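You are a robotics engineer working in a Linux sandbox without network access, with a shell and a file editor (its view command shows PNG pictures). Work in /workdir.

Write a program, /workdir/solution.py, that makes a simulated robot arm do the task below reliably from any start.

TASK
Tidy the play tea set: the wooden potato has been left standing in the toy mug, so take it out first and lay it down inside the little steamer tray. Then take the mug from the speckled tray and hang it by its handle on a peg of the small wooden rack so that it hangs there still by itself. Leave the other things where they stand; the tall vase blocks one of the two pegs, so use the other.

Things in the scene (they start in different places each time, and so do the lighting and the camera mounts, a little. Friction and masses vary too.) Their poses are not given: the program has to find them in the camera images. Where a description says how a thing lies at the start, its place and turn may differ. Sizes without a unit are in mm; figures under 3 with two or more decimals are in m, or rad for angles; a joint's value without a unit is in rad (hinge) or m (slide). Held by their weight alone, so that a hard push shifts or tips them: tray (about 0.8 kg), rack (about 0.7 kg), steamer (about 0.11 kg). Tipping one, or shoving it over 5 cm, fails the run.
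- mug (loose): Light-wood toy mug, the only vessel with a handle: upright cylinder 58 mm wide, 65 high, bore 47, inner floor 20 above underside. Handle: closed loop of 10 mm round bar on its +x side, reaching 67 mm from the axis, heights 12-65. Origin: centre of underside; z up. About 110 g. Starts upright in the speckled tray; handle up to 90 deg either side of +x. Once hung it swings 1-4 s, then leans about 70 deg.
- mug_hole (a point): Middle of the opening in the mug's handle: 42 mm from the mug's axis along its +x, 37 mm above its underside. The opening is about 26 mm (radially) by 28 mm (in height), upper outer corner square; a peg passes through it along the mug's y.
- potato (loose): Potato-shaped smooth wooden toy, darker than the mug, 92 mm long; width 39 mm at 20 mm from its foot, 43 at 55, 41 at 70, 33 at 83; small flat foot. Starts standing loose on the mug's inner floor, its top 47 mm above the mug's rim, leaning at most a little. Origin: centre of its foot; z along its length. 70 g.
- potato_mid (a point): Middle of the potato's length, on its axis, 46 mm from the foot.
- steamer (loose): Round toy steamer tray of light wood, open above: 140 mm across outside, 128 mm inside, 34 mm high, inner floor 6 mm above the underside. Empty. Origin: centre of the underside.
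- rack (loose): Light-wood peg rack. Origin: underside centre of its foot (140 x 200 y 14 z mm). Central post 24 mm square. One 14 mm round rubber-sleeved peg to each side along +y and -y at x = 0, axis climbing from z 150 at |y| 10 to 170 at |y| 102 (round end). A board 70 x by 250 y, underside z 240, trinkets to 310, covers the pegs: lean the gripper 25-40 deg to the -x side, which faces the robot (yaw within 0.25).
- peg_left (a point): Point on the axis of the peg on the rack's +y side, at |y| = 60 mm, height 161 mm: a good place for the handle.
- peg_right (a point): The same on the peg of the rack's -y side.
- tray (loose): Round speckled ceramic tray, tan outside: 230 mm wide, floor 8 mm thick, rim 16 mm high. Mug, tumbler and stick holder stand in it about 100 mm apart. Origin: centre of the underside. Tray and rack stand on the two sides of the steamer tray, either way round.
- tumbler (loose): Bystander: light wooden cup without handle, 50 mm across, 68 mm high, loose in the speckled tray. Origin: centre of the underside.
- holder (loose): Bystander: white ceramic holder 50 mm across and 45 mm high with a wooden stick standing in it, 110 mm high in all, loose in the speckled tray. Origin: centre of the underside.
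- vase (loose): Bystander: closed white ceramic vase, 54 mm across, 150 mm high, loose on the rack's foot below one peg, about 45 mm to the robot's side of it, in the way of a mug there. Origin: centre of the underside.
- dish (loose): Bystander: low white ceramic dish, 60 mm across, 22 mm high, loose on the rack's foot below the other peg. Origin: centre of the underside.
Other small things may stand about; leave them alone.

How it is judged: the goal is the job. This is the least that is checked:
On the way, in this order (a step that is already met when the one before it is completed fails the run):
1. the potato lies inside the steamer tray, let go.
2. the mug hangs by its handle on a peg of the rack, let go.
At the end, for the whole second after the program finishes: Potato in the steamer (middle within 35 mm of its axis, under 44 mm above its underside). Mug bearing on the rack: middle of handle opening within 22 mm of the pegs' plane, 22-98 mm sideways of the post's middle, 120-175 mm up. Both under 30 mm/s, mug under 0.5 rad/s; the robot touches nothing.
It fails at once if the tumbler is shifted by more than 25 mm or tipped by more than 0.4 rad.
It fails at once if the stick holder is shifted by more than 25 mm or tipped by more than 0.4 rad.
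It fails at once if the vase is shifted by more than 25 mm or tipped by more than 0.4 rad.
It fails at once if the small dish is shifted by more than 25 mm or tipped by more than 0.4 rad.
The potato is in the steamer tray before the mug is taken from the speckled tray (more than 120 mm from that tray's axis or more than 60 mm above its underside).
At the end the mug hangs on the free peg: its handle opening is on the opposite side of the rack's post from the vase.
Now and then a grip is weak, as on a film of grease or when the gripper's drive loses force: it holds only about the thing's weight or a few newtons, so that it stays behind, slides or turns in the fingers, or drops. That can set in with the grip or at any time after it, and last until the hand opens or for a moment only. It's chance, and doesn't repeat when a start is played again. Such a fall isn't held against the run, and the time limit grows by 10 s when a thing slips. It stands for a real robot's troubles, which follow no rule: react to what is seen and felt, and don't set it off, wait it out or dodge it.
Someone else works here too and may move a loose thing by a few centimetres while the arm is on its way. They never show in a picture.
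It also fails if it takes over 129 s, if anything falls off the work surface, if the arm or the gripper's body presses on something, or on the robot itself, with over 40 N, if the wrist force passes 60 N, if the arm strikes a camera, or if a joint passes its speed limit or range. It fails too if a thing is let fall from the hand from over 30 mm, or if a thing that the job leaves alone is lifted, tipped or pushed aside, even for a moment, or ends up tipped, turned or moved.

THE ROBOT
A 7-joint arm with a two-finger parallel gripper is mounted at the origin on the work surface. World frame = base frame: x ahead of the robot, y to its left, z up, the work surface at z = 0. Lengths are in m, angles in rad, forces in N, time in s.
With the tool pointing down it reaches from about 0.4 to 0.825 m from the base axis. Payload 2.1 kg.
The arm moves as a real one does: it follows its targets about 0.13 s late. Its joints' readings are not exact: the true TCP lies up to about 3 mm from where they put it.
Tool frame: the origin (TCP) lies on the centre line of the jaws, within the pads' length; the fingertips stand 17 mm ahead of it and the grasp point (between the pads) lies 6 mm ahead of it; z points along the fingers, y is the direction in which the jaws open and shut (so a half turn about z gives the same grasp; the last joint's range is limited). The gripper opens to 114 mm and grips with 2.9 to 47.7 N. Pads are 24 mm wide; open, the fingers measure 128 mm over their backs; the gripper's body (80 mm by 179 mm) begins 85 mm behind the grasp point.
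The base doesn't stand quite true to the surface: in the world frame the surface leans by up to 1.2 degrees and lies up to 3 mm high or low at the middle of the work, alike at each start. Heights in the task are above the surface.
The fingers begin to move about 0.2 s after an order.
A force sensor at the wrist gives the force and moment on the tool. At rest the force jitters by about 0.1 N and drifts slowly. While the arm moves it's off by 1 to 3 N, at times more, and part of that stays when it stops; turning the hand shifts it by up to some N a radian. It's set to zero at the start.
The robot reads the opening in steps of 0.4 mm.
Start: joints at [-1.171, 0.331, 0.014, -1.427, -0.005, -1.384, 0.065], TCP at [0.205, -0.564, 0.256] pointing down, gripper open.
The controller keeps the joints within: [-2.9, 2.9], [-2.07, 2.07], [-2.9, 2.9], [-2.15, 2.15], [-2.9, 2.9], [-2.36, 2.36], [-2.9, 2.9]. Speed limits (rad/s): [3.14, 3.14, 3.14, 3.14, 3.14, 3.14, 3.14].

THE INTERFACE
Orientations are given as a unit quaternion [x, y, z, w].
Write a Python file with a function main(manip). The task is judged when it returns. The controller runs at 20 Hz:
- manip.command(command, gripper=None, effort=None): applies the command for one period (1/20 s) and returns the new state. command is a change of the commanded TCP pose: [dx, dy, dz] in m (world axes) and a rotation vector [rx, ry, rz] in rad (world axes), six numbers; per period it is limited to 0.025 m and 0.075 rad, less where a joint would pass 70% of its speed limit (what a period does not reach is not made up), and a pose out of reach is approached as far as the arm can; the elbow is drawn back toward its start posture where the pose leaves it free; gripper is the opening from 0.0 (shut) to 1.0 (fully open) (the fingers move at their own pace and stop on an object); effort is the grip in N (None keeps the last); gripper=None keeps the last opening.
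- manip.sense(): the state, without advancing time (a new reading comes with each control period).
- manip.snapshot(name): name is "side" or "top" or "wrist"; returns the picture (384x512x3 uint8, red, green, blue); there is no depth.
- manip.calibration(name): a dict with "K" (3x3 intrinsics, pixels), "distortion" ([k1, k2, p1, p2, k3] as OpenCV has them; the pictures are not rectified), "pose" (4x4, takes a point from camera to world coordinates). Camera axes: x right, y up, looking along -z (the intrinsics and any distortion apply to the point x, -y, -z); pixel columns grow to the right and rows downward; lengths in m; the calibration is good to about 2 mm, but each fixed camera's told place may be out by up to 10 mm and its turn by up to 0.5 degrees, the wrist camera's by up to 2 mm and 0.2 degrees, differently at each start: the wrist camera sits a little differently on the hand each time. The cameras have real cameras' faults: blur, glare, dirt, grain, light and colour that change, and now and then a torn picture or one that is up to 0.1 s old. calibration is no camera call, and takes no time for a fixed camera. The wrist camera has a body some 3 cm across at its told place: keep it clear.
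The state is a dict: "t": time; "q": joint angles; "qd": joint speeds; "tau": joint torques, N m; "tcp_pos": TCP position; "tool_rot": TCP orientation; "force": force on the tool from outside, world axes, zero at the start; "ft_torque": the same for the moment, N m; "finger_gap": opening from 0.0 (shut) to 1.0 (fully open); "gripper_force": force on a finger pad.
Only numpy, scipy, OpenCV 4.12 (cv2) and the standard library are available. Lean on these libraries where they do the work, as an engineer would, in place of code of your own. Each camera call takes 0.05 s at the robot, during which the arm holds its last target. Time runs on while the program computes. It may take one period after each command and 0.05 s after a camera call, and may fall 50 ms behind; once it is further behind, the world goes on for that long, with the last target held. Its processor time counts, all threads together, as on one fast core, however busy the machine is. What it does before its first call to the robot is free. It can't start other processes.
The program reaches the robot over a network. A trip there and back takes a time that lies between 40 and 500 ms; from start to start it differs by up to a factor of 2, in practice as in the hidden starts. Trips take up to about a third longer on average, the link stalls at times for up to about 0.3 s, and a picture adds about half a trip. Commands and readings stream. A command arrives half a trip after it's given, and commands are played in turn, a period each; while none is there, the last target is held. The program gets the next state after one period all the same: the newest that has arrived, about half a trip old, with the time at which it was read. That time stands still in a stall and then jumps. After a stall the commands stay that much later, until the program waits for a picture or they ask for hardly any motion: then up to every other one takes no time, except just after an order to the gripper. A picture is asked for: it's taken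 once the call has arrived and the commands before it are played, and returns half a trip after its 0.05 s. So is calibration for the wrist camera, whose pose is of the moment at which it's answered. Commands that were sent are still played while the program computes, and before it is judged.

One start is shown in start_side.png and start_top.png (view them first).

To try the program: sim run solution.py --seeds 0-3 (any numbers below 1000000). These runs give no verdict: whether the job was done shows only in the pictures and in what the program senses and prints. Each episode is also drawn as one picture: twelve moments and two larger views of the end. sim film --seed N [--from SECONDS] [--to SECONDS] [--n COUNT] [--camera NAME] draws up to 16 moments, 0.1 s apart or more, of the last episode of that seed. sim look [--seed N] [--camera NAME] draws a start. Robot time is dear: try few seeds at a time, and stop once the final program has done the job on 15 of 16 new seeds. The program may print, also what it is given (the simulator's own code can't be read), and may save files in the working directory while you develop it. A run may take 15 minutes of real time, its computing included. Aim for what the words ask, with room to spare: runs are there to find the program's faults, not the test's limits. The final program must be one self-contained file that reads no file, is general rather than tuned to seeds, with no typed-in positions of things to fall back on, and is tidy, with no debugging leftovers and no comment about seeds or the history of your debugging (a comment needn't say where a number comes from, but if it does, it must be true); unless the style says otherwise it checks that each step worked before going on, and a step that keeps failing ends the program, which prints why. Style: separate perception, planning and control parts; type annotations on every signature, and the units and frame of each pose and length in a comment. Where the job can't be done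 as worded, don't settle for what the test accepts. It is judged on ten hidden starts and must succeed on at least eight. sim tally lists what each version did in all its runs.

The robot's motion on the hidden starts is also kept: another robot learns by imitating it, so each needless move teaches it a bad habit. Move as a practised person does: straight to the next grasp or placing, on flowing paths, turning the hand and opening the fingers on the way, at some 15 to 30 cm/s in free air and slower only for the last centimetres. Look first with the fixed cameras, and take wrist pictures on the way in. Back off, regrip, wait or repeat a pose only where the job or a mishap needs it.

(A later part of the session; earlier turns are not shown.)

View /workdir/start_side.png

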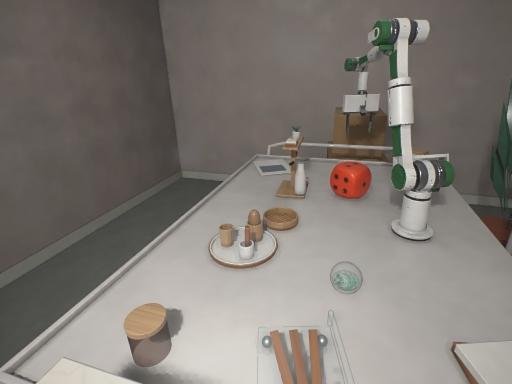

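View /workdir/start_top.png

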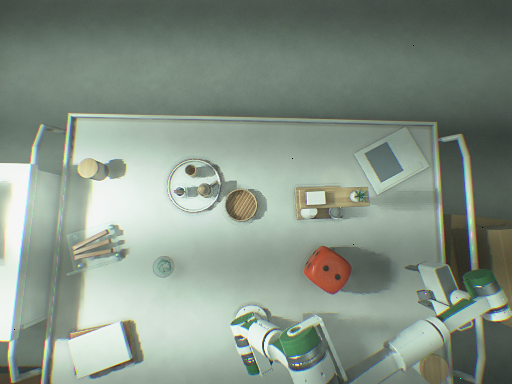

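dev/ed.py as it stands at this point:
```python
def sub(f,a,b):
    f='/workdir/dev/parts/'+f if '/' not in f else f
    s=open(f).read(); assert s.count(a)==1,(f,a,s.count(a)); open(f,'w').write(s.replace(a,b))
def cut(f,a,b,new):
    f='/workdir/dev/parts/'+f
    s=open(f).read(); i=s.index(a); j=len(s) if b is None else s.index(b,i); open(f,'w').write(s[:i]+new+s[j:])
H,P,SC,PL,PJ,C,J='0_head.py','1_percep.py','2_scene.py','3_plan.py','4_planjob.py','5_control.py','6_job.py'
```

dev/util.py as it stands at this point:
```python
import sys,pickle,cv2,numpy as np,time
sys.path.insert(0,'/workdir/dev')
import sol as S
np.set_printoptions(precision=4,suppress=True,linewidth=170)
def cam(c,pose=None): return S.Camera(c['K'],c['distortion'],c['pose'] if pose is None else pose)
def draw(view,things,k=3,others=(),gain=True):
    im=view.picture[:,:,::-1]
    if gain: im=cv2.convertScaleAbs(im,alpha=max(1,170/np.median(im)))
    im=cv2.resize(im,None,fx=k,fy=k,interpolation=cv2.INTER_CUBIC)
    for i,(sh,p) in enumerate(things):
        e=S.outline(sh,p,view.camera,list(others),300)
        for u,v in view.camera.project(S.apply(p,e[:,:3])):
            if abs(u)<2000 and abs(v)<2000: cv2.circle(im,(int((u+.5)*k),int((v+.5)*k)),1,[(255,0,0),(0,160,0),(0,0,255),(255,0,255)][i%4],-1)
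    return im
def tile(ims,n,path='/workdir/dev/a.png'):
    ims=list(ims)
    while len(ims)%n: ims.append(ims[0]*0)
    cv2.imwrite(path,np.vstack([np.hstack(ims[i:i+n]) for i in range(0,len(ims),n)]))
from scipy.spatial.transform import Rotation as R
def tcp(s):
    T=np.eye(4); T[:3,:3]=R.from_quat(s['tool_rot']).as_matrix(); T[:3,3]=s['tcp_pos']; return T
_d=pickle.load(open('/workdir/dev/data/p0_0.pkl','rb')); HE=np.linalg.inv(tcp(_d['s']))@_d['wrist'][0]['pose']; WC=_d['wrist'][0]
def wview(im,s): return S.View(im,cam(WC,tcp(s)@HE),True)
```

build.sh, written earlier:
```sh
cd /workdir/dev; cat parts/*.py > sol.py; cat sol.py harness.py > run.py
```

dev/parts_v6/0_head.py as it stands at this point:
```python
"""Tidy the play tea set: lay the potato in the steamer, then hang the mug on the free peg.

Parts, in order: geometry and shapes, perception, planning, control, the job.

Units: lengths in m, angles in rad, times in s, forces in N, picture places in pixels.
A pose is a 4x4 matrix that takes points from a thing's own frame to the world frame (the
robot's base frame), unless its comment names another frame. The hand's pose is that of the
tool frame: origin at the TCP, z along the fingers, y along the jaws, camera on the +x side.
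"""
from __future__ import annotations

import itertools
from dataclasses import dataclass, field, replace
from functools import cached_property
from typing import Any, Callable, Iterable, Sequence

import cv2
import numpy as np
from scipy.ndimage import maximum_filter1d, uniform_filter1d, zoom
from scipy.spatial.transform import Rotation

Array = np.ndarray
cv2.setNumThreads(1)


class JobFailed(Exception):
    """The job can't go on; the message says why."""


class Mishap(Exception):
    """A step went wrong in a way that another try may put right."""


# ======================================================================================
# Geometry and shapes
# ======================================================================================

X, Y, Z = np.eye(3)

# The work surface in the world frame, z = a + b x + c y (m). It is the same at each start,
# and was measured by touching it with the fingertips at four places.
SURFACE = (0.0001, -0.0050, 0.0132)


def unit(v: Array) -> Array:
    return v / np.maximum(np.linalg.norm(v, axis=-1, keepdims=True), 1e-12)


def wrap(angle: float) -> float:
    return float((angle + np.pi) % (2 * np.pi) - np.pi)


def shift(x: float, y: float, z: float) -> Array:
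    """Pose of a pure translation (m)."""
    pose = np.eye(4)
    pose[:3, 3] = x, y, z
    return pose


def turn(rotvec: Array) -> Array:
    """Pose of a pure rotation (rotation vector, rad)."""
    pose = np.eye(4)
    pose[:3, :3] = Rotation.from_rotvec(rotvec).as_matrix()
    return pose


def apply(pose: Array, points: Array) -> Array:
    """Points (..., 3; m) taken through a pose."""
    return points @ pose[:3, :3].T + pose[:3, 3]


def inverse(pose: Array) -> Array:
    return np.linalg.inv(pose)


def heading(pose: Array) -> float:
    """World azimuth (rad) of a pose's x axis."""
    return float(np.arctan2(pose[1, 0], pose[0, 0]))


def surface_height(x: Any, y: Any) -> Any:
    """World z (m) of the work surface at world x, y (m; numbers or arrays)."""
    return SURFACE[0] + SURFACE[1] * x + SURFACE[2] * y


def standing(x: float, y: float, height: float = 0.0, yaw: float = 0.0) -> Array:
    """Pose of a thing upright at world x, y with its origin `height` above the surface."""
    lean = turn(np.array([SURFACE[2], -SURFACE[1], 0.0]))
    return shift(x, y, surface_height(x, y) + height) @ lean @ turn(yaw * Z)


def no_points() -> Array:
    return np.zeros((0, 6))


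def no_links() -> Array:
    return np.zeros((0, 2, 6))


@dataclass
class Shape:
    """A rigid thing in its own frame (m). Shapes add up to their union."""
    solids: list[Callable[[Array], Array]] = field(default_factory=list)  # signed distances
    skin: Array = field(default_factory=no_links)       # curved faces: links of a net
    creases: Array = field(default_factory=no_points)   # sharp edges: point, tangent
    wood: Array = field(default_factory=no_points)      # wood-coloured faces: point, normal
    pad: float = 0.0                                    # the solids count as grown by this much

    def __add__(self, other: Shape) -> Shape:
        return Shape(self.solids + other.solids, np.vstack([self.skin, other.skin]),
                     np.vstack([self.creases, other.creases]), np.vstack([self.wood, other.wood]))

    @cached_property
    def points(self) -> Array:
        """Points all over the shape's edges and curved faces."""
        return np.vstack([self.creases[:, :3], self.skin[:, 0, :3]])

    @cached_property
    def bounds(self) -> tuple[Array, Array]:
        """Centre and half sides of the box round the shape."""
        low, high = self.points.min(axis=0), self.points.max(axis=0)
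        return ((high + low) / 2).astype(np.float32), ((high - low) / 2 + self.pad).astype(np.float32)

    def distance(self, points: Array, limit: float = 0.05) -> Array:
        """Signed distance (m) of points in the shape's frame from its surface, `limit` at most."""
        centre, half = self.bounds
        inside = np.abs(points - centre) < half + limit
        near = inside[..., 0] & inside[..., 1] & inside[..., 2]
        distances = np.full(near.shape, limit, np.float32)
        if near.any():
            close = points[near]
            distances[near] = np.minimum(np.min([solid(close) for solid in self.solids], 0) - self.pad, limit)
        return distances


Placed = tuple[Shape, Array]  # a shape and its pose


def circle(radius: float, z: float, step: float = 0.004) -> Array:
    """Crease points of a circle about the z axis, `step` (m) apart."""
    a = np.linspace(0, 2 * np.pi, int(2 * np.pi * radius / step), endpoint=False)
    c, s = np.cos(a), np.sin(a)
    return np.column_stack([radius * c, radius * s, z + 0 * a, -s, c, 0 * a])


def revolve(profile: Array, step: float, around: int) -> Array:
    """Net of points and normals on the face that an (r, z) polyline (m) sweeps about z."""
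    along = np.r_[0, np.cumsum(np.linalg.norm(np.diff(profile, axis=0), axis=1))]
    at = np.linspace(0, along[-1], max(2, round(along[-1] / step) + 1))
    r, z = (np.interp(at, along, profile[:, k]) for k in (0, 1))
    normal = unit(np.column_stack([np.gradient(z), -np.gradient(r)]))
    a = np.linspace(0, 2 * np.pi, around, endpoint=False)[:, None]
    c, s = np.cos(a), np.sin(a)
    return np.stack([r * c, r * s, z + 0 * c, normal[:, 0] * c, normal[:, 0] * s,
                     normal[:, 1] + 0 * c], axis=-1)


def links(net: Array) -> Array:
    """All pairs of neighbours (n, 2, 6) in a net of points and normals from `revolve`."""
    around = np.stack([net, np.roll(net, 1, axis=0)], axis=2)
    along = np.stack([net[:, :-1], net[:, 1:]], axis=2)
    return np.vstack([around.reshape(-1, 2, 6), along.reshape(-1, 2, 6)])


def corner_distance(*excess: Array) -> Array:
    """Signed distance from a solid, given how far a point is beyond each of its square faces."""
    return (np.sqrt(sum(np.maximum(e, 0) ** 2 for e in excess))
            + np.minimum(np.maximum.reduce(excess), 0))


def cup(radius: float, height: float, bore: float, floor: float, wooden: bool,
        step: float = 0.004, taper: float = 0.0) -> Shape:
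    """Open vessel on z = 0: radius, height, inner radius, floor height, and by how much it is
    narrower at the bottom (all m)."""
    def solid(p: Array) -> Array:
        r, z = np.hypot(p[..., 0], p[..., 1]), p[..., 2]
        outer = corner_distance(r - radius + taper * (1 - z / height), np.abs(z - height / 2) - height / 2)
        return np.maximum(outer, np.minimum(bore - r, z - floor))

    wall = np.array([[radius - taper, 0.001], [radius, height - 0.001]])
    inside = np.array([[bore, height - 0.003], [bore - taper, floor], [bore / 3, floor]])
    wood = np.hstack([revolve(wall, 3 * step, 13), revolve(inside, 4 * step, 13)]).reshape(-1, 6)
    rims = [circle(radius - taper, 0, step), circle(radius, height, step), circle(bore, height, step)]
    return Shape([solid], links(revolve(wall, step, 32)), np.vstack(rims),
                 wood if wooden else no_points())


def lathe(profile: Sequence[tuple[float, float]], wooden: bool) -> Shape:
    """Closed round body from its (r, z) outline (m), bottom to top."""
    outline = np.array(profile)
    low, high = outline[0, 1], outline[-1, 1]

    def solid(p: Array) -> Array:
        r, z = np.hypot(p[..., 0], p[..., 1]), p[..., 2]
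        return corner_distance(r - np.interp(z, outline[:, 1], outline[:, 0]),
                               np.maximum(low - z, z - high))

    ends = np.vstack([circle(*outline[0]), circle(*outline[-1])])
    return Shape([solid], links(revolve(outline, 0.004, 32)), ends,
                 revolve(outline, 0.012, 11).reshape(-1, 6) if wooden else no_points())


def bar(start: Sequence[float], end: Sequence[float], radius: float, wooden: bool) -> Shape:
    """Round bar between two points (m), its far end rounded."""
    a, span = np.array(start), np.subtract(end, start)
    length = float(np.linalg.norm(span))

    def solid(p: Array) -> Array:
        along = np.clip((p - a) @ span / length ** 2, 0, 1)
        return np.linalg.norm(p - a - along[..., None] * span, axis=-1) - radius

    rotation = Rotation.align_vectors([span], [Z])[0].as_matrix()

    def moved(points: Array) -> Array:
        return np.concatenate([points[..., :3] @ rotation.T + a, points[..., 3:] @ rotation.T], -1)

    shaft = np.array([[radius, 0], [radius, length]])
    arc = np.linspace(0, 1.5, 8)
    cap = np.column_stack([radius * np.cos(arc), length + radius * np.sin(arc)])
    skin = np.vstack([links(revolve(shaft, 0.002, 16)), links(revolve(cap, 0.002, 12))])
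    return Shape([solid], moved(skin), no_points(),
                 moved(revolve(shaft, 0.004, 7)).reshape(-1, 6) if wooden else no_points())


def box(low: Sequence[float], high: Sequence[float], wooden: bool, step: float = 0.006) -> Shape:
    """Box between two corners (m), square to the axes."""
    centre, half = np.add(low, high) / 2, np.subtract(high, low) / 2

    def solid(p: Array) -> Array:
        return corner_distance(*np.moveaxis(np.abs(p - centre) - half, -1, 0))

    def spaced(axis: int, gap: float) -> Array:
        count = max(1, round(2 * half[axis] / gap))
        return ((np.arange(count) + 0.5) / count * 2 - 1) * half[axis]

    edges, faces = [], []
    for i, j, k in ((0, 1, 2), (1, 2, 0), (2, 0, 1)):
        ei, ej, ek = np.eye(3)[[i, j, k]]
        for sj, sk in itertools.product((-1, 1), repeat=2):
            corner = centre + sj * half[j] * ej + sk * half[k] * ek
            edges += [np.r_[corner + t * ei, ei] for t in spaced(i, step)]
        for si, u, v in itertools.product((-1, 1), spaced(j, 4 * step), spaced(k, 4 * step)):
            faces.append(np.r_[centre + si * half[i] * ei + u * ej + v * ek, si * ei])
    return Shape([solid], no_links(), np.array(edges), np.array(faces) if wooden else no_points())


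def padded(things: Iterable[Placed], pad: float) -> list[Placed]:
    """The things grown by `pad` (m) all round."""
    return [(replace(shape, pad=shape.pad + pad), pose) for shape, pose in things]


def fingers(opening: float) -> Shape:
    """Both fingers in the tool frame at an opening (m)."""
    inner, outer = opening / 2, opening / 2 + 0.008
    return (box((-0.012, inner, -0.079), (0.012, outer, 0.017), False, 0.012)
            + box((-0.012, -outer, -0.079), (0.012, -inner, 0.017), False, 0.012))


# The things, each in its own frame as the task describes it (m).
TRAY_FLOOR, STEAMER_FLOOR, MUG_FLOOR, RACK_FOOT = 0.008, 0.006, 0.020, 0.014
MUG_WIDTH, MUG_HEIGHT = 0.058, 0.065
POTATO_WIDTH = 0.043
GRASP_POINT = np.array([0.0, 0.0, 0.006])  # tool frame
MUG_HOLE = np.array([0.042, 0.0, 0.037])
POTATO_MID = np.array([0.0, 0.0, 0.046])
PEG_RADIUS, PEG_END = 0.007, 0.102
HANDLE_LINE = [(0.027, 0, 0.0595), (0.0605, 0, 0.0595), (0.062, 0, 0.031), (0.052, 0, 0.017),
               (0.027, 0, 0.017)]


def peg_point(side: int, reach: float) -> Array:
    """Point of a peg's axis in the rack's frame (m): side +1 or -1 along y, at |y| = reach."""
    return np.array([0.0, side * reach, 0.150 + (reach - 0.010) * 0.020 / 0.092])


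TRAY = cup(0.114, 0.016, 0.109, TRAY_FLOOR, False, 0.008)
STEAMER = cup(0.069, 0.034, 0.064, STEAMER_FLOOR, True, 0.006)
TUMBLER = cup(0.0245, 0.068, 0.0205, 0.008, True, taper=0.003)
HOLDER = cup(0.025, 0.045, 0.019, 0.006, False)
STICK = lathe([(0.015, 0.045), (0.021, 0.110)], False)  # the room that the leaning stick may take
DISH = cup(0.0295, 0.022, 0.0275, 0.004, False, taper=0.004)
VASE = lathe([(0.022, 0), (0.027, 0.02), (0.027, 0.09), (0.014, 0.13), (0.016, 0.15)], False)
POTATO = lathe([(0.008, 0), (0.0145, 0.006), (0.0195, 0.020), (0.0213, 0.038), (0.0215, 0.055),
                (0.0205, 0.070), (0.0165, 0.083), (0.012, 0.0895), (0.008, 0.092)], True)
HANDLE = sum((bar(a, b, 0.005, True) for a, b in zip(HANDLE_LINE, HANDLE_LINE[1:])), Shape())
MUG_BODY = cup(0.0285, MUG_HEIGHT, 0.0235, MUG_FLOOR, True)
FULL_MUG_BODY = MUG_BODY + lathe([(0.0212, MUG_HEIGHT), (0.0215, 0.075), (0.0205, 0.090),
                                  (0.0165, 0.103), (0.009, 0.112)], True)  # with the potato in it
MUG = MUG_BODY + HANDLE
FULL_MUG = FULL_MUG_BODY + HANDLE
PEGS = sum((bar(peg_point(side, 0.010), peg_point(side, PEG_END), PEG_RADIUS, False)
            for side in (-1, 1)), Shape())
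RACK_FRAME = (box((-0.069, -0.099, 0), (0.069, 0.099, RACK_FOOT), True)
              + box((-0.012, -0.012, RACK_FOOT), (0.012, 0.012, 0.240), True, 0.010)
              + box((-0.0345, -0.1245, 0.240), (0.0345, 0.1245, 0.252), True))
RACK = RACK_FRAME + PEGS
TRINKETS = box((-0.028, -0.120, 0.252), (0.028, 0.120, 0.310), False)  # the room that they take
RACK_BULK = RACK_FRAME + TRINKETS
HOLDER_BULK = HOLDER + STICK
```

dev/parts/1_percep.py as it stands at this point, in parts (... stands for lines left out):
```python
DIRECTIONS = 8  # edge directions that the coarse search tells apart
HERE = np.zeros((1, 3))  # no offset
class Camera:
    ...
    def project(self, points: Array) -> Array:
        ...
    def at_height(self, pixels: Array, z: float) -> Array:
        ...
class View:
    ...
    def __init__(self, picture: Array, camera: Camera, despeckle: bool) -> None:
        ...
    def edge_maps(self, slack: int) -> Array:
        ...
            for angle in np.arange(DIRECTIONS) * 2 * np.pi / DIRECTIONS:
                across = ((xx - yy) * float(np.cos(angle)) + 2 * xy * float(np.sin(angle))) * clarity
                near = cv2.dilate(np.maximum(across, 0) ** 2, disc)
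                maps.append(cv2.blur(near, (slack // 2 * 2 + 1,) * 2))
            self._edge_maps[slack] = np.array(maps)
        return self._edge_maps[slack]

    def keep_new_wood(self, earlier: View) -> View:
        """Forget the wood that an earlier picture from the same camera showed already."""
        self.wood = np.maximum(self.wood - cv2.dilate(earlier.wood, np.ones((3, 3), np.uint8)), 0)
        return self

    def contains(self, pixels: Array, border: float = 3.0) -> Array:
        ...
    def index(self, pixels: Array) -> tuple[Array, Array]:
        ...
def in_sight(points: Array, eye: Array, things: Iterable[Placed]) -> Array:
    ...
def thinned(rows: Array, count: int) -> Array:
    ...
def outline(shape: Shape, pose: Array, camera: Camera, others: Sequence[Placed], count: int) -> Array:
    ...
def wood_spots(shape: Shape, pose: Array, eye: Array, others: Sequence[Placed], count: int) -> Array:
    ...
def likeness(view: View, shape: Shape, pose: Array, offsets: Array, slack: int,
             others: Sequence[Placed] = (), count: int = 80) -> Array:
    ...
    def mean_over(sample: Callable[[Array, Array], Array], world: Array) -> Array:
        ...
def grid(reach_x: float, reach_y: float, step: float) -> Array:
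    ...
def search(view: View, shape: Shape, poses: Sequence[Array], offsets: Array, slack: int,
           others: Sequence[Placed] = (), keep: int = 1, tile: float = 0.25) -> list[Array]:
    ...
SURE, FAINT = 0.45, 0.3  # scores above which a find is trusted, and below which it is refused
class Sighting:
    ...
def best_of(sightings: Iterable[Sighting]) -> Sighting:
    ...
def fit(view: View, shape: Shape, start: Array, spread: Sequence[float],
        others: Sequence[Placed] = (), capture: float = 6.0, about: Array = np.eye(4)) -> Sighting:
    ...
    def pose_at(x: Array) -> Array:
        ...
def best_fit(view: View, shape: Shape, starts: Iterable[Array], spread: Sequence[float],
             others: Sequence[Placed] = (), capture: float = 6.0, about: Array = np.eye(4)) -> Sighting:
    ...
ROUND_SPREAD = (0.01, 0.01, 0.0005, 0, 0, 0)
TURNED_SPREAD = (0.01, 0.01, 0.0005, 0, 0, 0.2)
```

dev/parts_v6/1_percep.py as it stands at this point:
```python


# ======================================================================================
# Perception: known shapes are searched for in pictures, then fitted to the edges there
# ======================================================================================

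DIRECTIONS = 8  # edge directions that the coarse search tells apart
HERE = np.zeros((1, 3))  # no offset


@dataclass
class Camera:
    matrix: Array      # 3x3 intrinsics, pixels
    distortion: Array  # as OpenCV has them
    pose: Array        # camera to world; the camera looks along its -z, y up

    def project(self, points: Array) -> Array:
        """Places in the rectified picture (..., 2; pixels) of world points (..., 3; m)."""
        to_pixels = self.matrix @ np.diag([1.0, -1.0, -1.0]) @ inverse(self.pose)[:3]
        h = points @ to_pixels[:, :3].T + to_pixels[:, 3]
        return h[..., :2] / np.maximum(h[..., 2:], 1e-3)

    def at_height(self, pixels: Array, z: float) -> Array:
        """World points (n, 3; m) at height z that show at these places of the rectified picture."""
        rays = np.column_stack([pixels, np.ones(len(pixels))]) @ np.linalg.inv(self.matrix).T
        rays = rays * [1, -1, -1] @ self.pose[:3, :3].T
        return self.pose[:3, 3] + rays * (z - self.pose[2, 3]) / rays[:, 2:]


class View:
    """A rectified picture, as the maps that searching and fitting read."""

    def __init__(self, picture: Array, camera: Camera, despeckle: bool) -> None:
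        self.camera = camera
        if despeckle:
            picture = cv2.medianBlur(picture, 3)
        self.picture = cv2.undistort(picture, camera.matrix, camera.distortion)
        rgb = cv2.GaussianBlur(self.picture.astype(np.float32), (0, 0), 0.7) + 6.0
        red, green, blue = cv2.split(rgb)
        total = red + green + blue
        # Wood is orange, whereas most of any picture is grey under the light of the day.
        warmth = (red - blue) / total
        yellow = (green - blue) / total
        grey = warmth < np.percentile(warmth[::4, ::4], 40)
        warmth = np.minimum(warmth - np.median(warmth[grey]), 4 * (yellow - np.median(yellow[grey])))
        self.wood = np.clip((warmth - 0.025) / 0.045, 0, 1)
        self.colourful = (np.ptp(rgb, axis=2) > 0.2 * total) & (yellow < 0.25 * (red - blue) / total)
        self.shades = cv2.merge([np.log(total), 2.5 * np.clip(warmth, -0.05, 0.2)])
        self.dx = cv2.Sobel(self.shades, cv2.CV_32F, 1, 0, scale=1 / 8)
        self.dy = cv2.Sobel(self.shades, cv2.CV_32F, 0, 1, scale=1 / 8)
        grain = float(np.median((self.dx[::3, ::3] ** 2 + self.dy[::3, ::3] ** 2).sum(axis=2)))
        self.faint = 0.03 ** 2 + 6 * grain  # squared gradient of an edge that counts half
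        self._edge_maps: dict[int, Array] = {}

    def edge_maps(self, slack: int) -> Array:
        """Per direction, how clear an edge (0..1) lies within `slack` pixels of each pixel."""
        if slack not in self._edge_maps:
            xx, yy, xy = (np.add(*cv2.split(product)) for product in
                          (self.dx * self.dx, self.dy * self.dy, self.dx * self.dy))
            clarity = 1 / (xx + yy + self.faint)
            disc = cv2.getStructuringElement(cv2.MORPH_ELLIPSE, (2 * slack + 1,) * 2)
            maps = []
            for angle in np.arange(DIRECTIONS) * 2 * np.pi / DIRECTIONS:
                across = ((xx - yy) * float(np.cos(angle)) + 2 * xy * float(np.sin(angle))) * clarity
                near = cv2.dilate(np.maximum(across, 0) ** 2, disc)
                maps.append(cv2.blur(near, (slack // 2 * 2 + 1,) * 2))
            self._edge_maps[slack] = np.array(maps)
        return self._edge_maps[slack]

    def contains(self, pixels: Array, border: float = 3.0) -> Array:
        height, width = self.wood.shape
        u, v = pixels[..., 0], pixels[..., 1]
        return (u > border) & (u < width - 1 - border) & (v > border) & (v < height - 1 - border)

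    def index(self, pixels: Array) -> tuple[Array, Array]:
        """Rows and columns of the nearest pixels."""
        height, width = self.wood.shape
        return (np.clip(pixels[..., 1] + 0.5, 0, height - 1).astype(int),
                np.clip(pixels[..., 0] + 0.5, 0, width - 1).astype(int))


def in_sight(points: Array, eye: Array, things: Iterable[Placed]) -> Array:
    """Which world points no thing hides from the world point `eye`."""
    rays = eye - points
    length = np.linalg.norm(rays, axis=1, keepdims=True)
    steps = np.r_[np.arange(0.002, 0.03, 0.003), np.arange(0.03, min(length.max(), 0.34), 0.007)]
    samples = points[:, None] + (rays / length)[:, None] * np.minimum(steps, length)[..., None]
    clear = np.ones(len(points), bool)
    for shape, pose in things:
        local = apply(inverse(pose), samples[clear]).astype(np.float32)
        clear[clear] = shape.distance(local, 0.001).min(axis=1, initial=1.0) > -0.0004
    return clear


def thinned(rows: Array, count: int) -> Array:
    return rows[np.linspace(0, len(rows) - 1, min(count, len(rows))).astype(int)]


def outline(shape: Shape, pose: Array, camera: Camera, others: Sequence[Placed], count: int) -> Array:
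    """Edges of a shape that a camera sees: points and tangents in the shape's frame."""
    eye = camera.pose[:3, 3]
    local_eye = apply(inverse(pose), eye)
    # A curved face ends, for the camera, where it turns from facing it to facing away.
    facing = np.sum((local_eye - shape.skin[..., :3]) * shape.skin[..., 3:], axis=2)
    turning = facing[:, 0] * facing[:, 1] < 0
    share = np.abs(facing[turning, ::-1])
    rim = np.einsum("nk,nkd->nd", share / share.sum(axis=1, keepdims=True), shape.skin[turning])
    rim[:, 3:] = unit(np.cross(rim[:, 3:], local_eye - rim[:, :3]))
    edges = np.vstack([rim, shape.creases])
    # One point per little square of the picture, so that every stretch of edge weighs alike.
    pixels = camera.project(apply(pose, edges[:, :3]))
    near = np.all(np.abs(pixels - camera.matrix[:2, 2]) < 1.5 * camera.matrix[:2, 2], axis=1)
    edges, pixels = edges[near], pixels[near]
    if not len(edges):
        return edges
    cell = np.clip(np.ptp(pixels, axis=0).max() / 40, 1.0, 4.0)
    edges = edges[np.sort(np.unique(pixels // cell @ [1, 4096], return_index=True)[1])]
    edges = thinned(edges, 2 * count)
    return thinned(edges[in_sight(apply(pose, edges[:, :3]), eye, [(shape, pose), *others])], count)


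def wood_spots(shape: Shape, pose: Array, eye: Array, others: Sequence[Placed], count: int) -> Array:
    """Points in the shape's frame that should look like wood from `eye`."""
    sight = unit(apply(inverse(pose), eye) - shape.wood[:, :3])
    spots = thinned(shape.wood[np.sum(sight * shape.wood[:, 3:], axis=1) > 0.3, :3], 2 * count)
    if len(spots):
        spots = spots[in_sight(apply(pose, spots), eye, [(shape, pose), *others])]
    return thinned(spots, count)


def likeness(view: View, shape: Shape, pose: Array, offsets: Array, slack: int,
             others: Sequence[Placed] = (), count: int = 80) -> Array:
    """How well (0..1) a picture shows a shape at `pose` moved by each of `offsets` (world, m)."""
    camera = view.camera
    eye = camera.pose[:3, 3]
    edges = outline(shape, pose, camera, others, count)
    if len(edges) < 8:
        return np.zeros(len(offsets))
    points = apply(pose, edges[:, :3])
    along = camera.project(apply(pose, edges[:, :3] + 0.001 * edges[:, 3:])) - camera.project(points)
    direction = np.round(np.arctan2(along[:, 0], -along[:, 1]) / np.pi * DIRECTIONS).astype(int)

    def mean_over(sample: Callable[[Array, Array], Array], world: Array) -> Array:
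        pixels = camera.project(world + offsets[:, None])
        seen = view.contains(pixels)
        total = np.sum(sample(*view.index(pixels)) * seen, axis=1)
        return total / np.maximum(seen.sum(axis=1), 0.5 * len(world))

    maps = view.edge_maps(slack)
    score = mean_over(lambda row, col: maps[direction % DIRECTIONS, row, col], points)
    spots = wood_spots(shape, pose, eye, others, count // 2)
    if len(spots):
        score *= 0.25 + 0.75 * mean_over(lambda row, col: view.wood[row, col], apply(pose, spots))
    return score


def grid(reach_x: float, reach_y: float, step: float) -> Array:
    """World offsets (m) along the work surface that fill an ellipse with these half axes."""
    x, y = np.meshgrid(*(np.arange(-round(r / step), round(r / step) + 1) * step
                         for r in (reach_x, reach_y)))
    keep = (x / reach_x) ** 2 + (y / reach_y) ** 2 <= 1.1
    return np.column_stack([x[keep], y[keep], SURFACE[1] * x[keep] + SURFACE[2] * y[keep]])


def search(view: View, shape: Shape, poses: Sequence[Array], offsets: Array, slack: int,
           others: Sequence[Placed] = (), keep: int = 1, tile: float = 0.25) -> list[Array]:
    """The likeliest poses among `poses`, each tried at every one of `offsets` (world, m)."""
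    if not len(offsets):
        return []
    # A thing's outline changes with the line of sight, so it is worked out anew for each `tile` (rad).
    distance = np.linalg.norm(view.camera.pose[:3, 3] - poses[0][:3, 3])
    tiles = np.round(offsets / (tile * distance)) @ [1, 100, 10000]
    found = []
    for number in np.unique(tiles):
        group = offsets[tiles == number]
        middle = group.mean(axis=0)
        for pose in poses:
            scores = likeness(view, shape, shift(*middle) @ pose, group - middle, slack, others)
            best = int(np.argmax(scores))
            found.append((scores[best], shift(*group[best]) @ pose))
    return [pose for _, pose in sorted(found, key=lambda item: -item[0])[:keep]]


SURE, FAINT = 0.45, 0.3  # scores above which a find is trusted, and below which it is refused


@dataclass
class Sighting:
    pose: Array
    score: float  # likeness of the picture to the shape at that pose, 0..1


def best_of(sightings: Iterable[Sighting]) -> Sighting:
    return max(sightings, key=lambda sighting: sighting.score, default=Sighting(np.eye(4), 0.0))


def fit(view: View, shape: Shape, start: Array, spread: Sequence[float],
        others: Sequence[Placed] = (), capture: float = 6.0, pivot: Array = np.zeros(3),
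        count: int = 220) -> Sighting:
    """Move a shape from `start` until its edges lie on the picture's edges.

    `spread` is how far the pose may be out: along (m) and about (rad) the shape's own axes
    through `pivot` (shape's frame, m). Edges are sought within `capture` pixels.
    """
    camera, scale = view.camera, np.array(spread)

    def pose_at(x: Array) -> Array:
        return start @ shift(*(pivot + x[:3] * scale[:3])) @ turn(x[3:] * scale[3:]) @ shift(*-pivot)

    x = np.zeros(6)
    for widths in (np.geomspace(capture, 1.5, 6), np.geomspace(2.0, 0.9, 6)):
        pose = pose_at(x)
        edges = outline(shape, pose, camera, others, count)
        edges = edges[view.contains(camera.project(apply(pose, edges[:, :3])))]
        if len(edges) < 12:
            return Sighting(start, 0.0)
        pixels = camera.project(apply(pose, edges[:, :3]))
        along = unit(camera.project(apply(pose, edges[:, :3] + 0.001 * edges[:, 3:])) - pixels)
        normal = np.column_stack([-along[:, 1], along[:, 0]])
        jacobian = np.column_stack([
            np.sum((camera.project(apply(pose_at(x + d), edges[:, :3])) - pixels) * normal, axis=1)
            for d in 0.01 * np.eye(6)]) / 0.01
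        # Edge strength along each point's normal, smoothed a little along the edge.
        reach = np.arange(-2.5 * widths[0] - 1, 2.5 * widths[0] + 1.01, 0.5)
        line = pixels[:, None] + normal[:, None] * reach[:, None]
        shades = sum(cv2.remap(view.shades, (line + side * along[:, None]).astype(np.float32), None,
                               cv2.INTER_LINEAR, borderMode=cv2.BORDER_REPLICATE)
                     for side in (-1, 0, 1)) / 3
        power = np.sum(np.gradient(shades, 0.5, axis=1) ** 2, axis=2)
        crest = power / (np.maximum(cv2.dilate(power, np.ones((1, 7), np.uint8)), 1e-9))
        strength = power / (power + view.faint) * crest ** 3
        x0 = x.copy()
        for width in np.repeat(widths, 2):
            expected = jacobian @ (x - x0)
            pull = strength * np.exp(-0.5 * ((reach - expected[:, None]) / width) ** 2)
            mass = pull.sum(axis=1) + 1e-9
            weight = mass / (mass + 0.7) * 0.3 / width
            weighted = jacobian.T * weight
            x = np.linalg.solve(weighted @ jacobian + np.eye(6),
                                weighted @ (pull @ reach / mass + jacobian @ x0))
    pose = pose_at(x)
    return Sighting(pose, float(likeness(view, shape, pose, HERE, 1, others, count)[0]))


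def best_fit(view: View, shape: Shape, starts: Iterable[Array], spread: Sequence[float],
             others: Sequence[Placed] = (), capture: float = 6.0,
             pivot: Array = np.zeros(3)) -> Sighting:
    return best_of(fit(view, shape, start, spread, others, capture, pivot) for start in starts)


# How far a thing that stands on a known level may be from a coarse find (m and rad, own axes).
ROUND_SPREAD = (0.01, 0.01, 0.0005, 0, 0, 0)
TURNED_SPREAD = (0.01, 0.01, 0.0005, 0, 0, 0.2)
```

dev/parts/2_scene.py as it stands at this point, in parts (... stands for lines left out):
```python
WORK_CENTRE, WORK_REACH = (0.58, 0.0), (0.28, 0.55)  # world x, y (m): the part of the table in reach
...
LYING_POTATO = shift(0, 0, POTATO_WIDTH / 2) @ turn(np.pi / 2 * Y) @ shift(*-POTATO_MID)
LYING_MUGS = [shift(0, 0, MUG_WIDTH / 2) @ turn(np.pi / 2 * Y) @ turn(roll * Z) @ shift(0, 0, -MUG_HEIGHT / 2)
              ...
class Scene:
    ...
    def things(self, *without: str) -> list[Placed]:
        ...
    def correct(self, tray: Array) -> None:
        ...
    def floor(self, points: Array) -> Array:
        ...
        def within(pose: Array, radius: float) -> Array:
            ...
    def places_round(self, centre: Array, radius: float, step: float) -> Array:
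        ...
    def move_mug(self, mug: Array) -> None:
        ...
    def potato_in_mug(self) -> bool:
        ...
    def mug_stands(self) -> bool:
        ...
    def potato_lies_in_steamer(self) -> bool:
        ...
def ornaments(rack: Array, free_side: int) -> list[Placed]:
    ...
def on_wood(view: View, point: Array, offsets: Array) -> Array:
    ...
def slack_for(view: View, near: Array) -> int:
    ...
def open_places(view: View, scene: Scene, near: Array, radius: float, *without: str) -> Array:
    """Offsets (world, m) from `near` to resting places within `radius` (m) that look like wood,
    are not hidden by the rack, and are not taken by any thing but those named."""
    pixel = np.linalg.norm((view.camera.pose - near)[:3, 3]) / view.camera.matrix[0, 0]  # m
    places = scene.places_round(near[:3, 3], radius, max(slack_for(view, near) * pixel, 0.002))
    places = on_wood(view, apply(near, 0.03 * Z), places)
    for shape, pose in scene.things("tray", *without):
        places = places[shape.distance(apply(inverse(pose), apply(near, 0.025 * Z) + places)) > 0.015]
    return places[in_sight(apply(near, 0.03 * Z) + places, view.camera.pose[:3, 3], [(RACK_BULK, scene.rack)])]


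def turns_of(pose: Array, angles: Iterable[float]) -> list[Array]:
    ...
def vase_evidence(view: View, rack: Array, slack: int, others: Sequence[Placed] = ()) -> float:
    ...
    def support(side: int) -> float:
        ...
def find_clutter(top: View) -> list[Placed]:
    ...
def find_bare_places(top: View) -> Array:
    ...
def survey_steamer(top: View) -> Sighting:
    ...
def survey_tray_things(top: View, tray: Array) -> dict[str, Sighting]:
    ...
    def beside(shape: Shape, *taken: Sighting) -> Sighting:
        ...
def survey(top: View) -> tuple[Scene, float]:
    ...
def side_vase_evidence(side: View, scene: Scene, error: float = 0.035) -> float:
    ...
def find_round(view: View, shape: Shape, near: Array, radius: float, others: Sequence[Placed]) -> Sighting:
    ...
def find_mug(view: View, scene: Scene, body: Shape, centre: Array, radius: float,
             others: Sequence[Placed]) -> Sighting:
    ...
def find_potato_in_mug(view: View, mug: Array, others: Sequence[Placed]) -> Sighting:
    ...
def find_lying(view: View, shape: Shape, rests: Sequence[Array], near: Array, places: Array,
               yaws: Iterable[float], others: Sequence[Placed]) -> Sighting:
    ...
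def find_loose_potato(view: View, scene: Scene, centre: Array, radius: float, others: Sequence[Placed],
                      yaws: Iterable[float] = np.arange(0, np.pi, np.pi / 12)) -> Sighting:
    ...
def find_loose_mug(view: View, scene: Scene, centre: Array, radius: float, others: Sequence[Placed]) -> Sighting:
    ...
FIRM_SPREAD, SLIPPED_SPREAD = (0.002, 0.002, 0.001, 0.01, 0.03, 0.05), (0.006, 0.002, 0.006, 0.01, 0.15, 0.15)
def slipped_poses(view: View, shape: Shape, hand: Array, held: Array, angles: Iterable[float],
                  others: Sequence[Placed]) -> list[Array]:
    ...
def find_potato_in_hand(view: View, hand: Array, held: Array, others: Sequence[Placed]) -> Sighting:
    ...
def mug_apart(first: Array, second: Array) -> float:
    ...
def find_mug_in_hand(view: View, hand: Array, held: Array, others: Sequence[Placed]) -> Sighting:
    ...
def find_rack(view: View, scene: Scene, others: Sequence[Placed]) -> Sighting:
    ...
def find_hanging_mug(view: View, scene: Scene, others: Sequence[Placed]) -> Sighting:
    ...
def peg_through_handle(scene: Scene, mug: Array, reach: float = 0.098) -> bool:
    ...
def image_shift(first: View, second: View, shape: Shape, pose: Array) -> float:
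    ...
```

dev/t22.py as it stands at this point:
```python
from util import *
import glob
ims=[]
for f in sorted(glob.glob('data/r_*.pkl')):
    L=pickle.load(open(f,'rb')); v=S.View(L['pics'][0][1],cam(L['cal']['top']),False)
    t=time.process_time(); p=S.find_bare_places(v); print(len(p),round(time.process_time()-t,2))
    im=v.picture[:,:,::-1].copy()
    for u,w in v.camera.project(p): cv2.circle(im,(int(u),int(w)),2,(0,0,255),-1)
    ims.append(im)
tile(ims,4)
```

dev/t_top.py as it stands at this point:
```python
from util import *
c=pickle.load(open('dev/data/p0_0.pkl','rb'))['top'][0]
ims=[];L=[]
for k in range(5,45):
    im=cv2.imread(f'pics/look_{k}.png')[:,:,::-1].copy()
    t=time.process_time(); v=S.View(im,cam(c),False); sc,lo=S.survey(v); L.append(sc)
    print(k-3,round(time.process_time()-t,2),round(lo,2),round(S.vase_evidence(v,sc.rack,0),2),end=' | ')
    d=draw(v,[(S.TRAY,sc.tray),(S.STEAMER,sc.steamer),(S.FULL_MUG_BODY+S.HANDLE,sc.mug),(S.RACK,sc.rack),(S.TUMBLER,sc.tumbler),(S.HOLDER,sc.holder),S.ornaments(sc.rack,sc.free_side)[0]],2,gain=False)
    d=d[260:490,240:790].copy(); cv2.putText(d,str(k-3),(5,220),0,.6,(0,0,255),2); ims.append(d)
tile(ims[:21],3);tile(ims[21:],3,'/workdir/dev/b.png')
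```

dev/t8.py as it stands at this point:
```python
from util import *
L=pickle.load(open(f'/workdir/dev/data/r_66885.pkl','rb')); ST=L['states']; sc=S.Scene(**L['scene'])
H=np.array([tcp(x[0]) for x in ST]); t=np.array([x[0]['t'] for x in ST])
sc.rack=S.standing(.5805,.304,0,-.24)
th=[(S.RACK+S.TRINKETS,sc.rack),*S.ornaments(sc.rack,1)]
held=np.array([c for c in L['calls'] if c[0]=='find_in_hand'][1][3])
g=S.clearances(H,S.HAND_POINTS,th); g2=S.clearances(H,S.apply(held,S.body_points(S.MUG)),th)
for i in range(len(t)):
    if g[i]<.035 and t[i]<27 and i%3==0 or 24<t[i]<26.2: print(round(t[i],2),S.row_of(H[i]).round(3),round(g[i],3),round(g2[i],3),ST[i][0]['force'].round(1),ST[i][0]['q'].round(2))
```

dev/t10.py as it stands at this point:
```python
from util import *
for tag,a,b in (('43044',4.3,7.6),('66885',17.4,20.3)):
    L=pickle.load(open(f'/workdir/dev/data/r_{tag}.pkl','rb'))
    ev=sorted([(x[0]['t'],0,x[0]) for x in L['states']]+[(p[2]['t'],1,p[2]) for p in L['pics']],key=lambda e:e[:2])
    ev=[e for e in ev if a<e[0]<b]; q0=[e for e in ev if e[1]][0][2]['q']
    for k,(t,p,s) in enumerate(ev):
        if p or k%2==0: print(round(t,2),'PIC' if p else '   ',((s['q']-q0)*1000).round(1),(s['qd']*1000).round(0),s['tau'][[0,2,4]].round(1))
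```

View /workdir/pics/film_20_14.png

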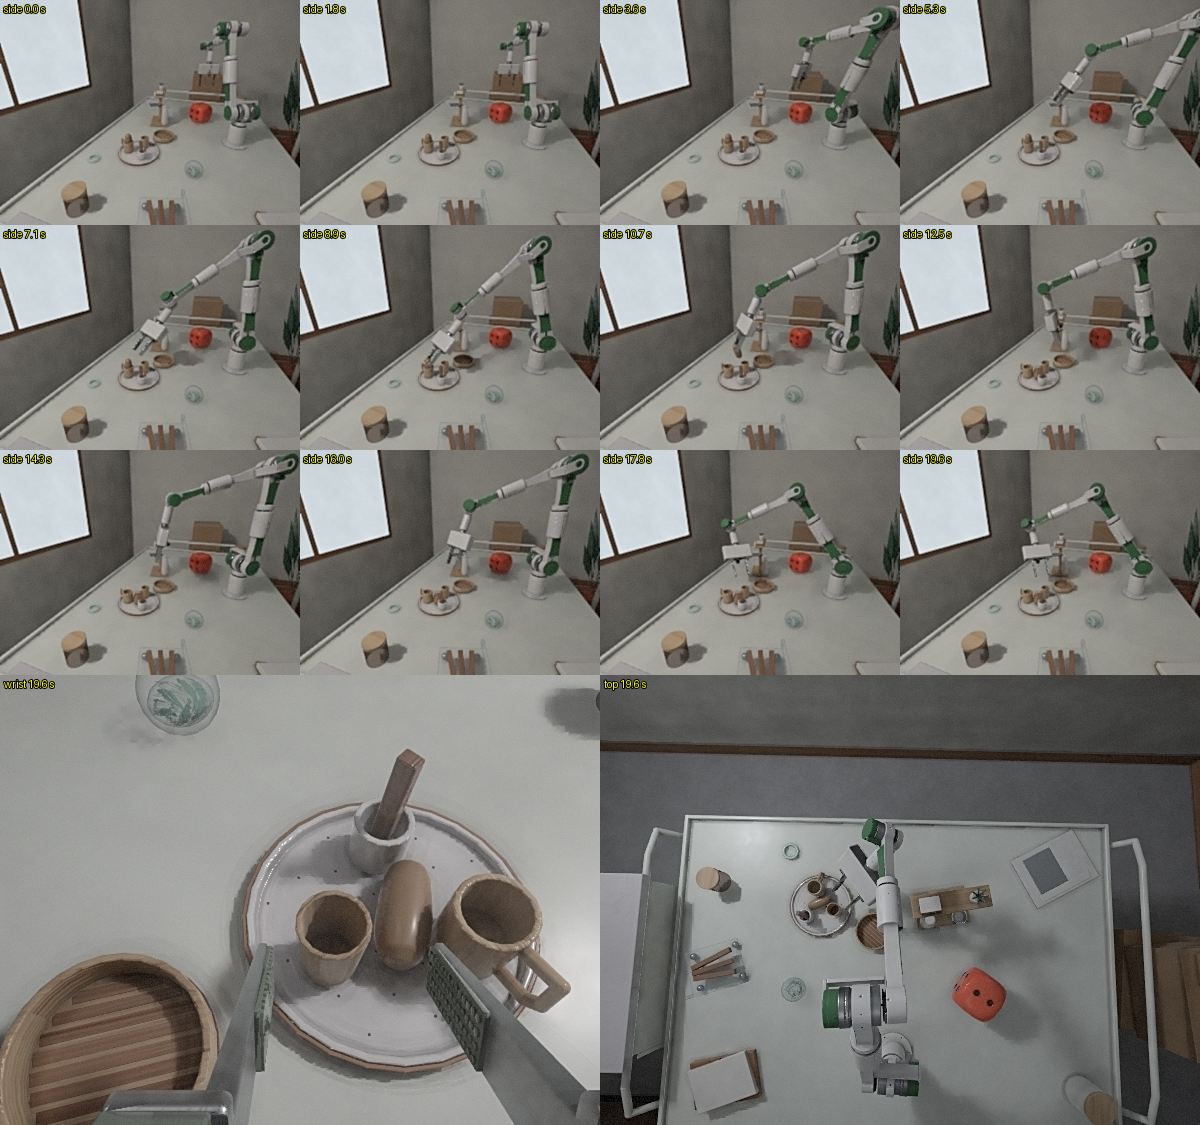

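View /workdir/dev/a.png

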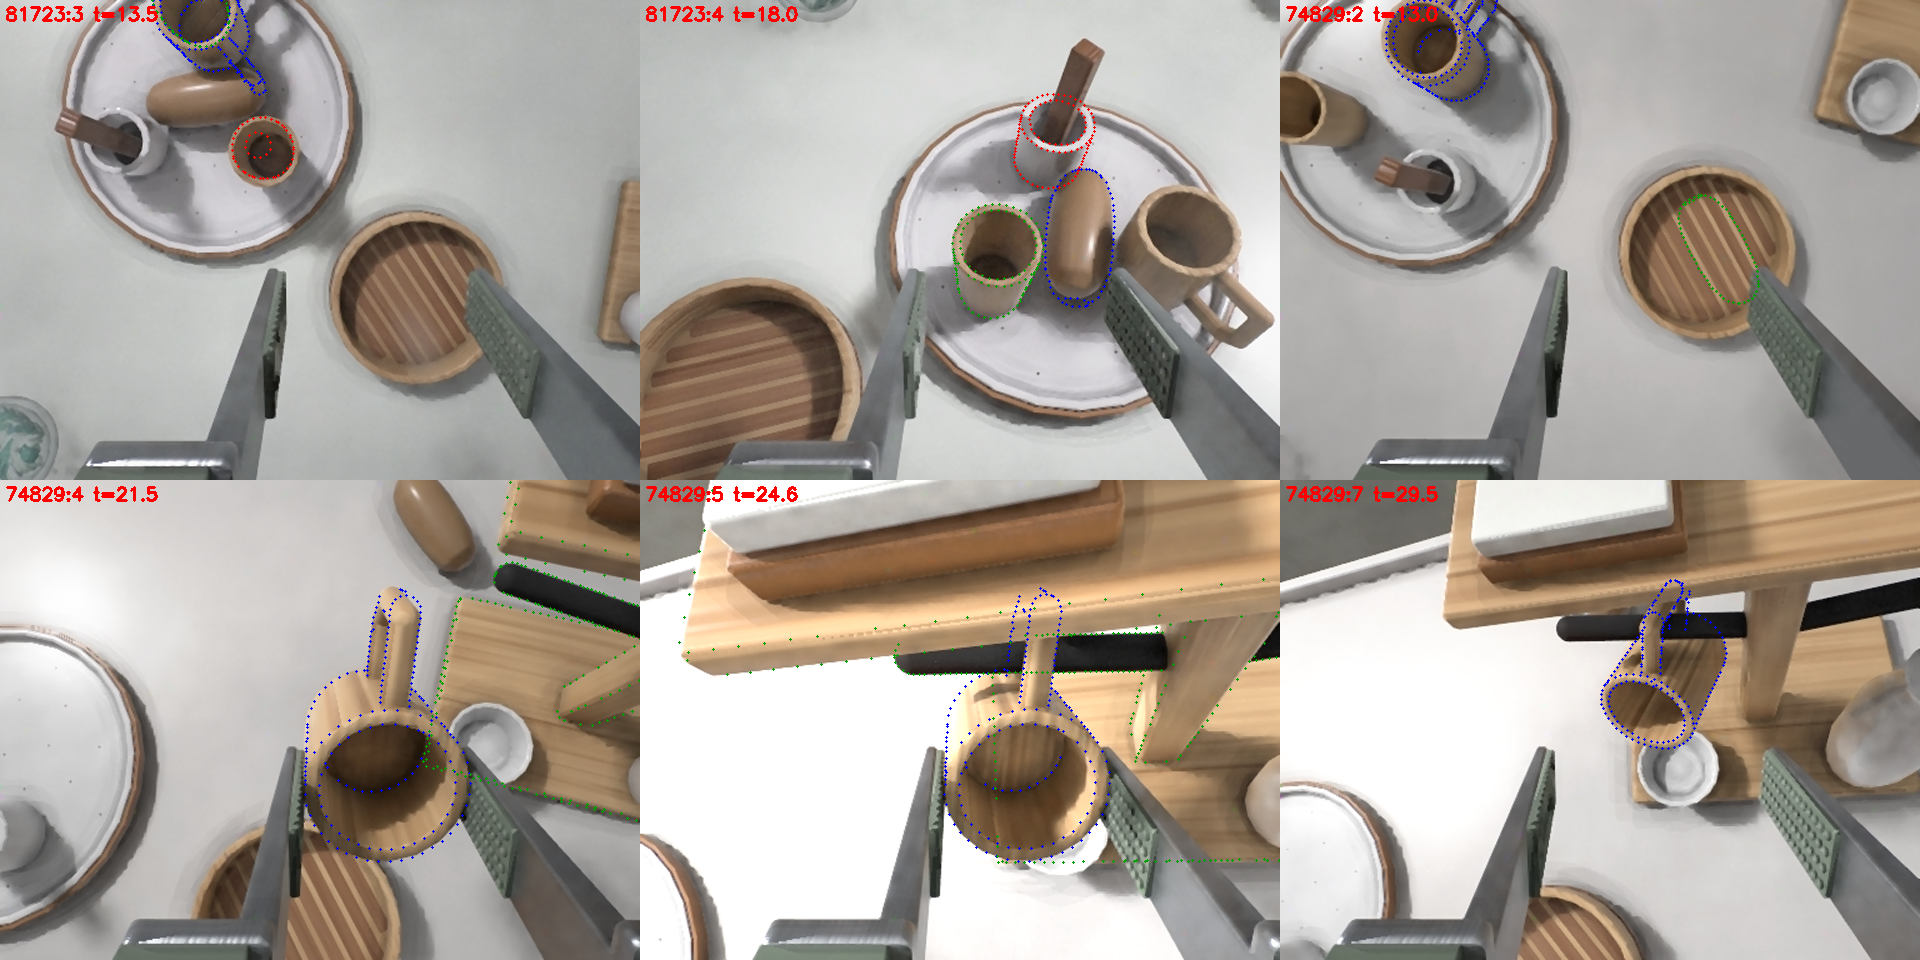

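```bash
cd /workdir/dev; python3 - <<'E'
from ed import *
sub(H,'''    pad: float = 0.0                                    # the solids count as grown by this much
''','''    pad: float = 0.0                                    # the solids count as grown by this much
    plain: bool = False                                 # whether its face shows no lines at all
''')
sub(H,'''POTATO = lathe([(0.008, 0), (0.0145, 0.006), (0.0195, 0.020), (0.0213, 0.038), (0.0215, 0.055),
                (0.0205, 0.070), (0.0165, 0.083), (0.012, 0.0895), (0.008, 0.092)], True)''','''POTATO = replace(lathe([(0.008, 0), (0.0145, 0.006), (0.0195, 0.020), (0.0213, 0.038), (0.0215, 0.055),
                        (0.0205, 0.070), (0.0165, 0.083), (0.012, 0.0895), (0.008, 0.092)], True), plain=True)''')
sub(P,'''    def keep_new_wood''','''    @cached_property
    def calm(self) -> Array:
        """How free of edges (0..1) each pixel's neighbourhood is."""
        return np.clip(1.15 - 2.5 * cv2.blur(self.edge_maps(0).max(axis=0), (5, 5)), 0, 1)

    def keep_new_wood''')
sub(P,'''    spots = thinned(shape.wood[np.sum(sight * shape.wood[:, 3:], axis=1) > 0.3, :3], 2 * count)''','''    facing = np.sum(sight * shape.wood[:, 3:], axis=1) > (0.7 if shape.plain else 0.3)
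    spots = thinned(shape.wood[facing, :3], 2 * count)''')
sub(P,'''        score *= 0.25 + 0.75 * mean_over(lambda row, col: view.wood[row, col], apply(pose, spots))''','''        wood = view.wood * view.calm if shape.plain else view.wood
        score *= 0.25 + 0.75 * mean_over(lambda row, col: wood[row, col], apply(pose, spots))''')
sub(SC,"apply(near, 0.025 * Z) + places)) > 0.015]","apply(near, 0.017 * Z) + places)) > 0.015]")
E
sh build.sh; cat > t27.py <<'E'
from util import *
import glob
for f in sorted(glob.glob('data/r_*.pkl')):
    L=pickle.load(open(f,'rb')); o=[]
    st=[c for c in L['calls'] if c[1]==['STEAMER']]; st=st[0][3] if st else L['scene']['steamer']
    mug=[c for c in L['calls'] if c[1]==['FULL_MUG_BODY']][0][3]
    for c in L['calls']:
        if 'potato' in c[0] or c[1]==['POTATO']:
            n,im,s=L['pics'][c[2]]; v=wview(im,s); p=tcp(s)@c[3] if c[0]=='find_in_hand' else c[3]
            oth=[(S.fingers(s['finger_gap']*.114),tcp(s)),(S.STEAMER,st)]+([(S.MUG,mug)] if 'mug' in c[0] else [])
            r=np.hypot(*S.apply(S.inverse(st)@p,S.POTATO_MID)[:2])
            o.append(f"{c[0][-5:]} {c[4]:.2f}>{S.likeness(v,S.POTATO,p,S.HERE,1,oth,220)[0]:.2f}"+(f' r{r*1000:.0f}' if 'loose' in c[0] else ''))
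    print(f[7:12],*o,sep=' | ')
for tag,i in (('81723',3),('81723',4),('74829',2),('74829',4)):
    L=pickle.load(open(f'data/r_{tag}.pkl','rb')); sc=S.Scene(**L['scene']); sc.correct([c for c in L['calls'] if c[1]==['TRAY']][0][3])
    n,im,s=L['pics'][i]; v=wview(im,s); t=time.process_time()
    r=S.find_loose_potato(v,sc,s['tcp_pos']+[.06,0,0],.25,[(S.fingers(.072),tcp(s))]); print(tag,i,round(r.score,2),S.apply(r.pose,S.POTATO_MID),r.pose[:3,2],round(time.process_time()-t,1))
E
python3 t27.py
```

```text
07209 | n_mug 0.64>0.52 | _hand 0.62>0.60 | otato 0.55>0.47 r11
26477 | n_mug 0.56>0.45 | _hand 0.42>0.39 | otato 0.55>0.47 r10
27022 | n_mug 0.59>0.51 | _hand 0.47>0.48 | otato 0.57>0.45 r6
32278 | n_mug 0.60>0.31 | n_mug 0.79>0.19 | n_mug 0.66>0.28 | _hand 0.67>0.56 | otato 0.65>0.34 r4
35541 | n_mug 0.54>0.42 | _hand 0.60>0.60 | otato 0.61>0.54 r10
36050 | n_mug 0.64>0.34 | _hand 0.57>0.58 | otato 0.53>0.33 r8
39295 | n_mug 0.62>0.47 | _hand 0.65>0.53 | otato 0.55>0.41 r12
41073 | n_mug 0.59>0.41 | n_mug 0.60>0.51 | _hand 0.41>0.45 | otato 0.59>0.64 r7
43044 | n_mug 0.55>0.30 | _hand 0.52>0.39 | fit 0.25>0.18
60491 | n_mug 0.58>0.33 | _hand 0.55>0.46 | otato 0.48>0.36 r11
66885 | n_mug 0.66>0.40 | _hand 0.47>0.35 | fit 0.59>0.48
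74829 | n_mug 0.63>0.34 | otato 0.66>0.30 r41
75347 | n_mug 0.65>0.34 | _hand 0.58>0.50 | otato 0.50>0.39 r15
81723 | n_mug 0.62>0.30 | n_mug 0.40>0.27 | otato 0.68>0.63 r169 | otato 0.54>0.42 r229
99075 | n_mug 0.70>0.36 | _hand 0.60>0.57 | otato 0.52>0.42 r12
81723 3 0.39 [0.5421 0.2908 0.0304] [-0.501   0.8653  0.0165] 0.7
81723 4 0.51 [0.5456 0.2881 0.0287] [-0.4313  0.8997 -0.0667] 0.9
74829 2 0.29 [ 0.6333 -0.094   0.0557] [ 0.005  -0.0132  0.9999] 0.7
74829 4 0.61 [ 0.7729 -0.0694  0.0162] [ 0.8249  0.5652 -0.0012] 0.9
```

```bash
cd /workdir/dev; cat > t28.py <<'E'
from util import *
import glob
def stats(v,p,oth):
    sp=S.wood_spots(S.POTATO,p,v.camera.pose[:3,3],oth,60); px=v.camera.project(S.apply(p,sp)); px=px[v.contains(px)]
    g=v.shades[...,0]; band=np.abs(cv2.GaussianBlur(g,(0,0),.7)-cv2.GaussianBlur(g,(0,0),2)); b=cv2.blur(band,(5,5))[v.index(px)]
    return (np.percentile(b,[25,50,75])*1000).round().astype(int) if len(b) else None
for f in sorted(glob.glob('data/r_*.pkl')):
    L=pickle.load(open(f,'rb')); o=[]
    st=[c for c in L['calls'] if c[1]==['STEAMER']]; st=st[0][3] if st else L['scene']['steamer']
    for c in L['calls']:
        if 'potato' in c[0] or c[1]==['POTATO']:
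            n,im,s=L['pics'][c[2]]; v=wview(im,s); p=tcp(s)@c[3] if c[0]=='find_in_hand' else c[3]
            oth=[(S.fingers(s['finger_gap']*.114),tcp(s)),(S.STEAMER,st)]
            o.append(f"{c[0][-5:]} {stats(v,p,oth)}")
            if 'hand' in c[0]:
                o.append(f"slats {stats(v,st@S.shift(0,0,.006)@S.LYING_POTATO,oth+[(S.POTATO,p)])}")
    print(f[7:12],*o,sep=' | ')
E
python3 t28.py
```

```text
07209 | n_mug [ 6 12 16] | _hand [3 4 7] | slats [16 21 31] | otato [ 9 10 10]
26477 | n_mug [5 6 8] | _hand [ 9  9 10] | slats [26 37 45] | otato [ 9 14 19]
27022 | n_mug [ 6 12 13] | _hand [11 12 15] | slats [24 33 38] | otato [13 16 18]
32278 | n_mug [10 18 26] | n_mug [43 46 48] | n_mug [14 16 22] | _hand [ 6  7 19] | slats [16 22 30] | otato [13 19 29]
35541 | n_mug [ 5 10 15] | _hand [3 5 9] | slats [20 53 63] | otato [ 9 11 18]
36050 | n_mug [14 14 20] | _hand [3 3 4] | slats [21 33 63] | otato [10 13 19]
39295 | n_mug [ 5  8 11] | _hand [ 7  9 14] | slats [ 4  6 12] | otato [ 6 14 20]
41073 | n_mug [ 7 13 20] | n_mug [4 5 6] | _hand [2 2 4] | slats [11 23 32] | otato [2 2 3]
43044 | n_mug [ 7 12 24] | _hand [ 8 15 19] | slats [16 25 34] | fit [4 6 6]
60491 | n_mug [ 8 10 20] | _hand [10 10 10] | slats [14 21 27] | otato [ 7 11 15]
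66885 | n_mug [ 7 11 16] | _hand [ 5  8 10] | slats [22 29 34] | fit [ 7 13 17]
74829 | n_mug [ 8 14 17] | otato [28 29 50]
75347 | n_mug [10 11 24] | _hand [ 9 12 20] | slats [26 32 45] | otato [14 15 19]
81723 | n_mug [10 18 21] | n_mug [15 20 25] | otato [12 13 15] | otato [ 8 16 59]
99075 | n_mug [12 21 26] | _hand [ 5  9 11] | slats [48 60 72] | otato [ 6 11 11]
```

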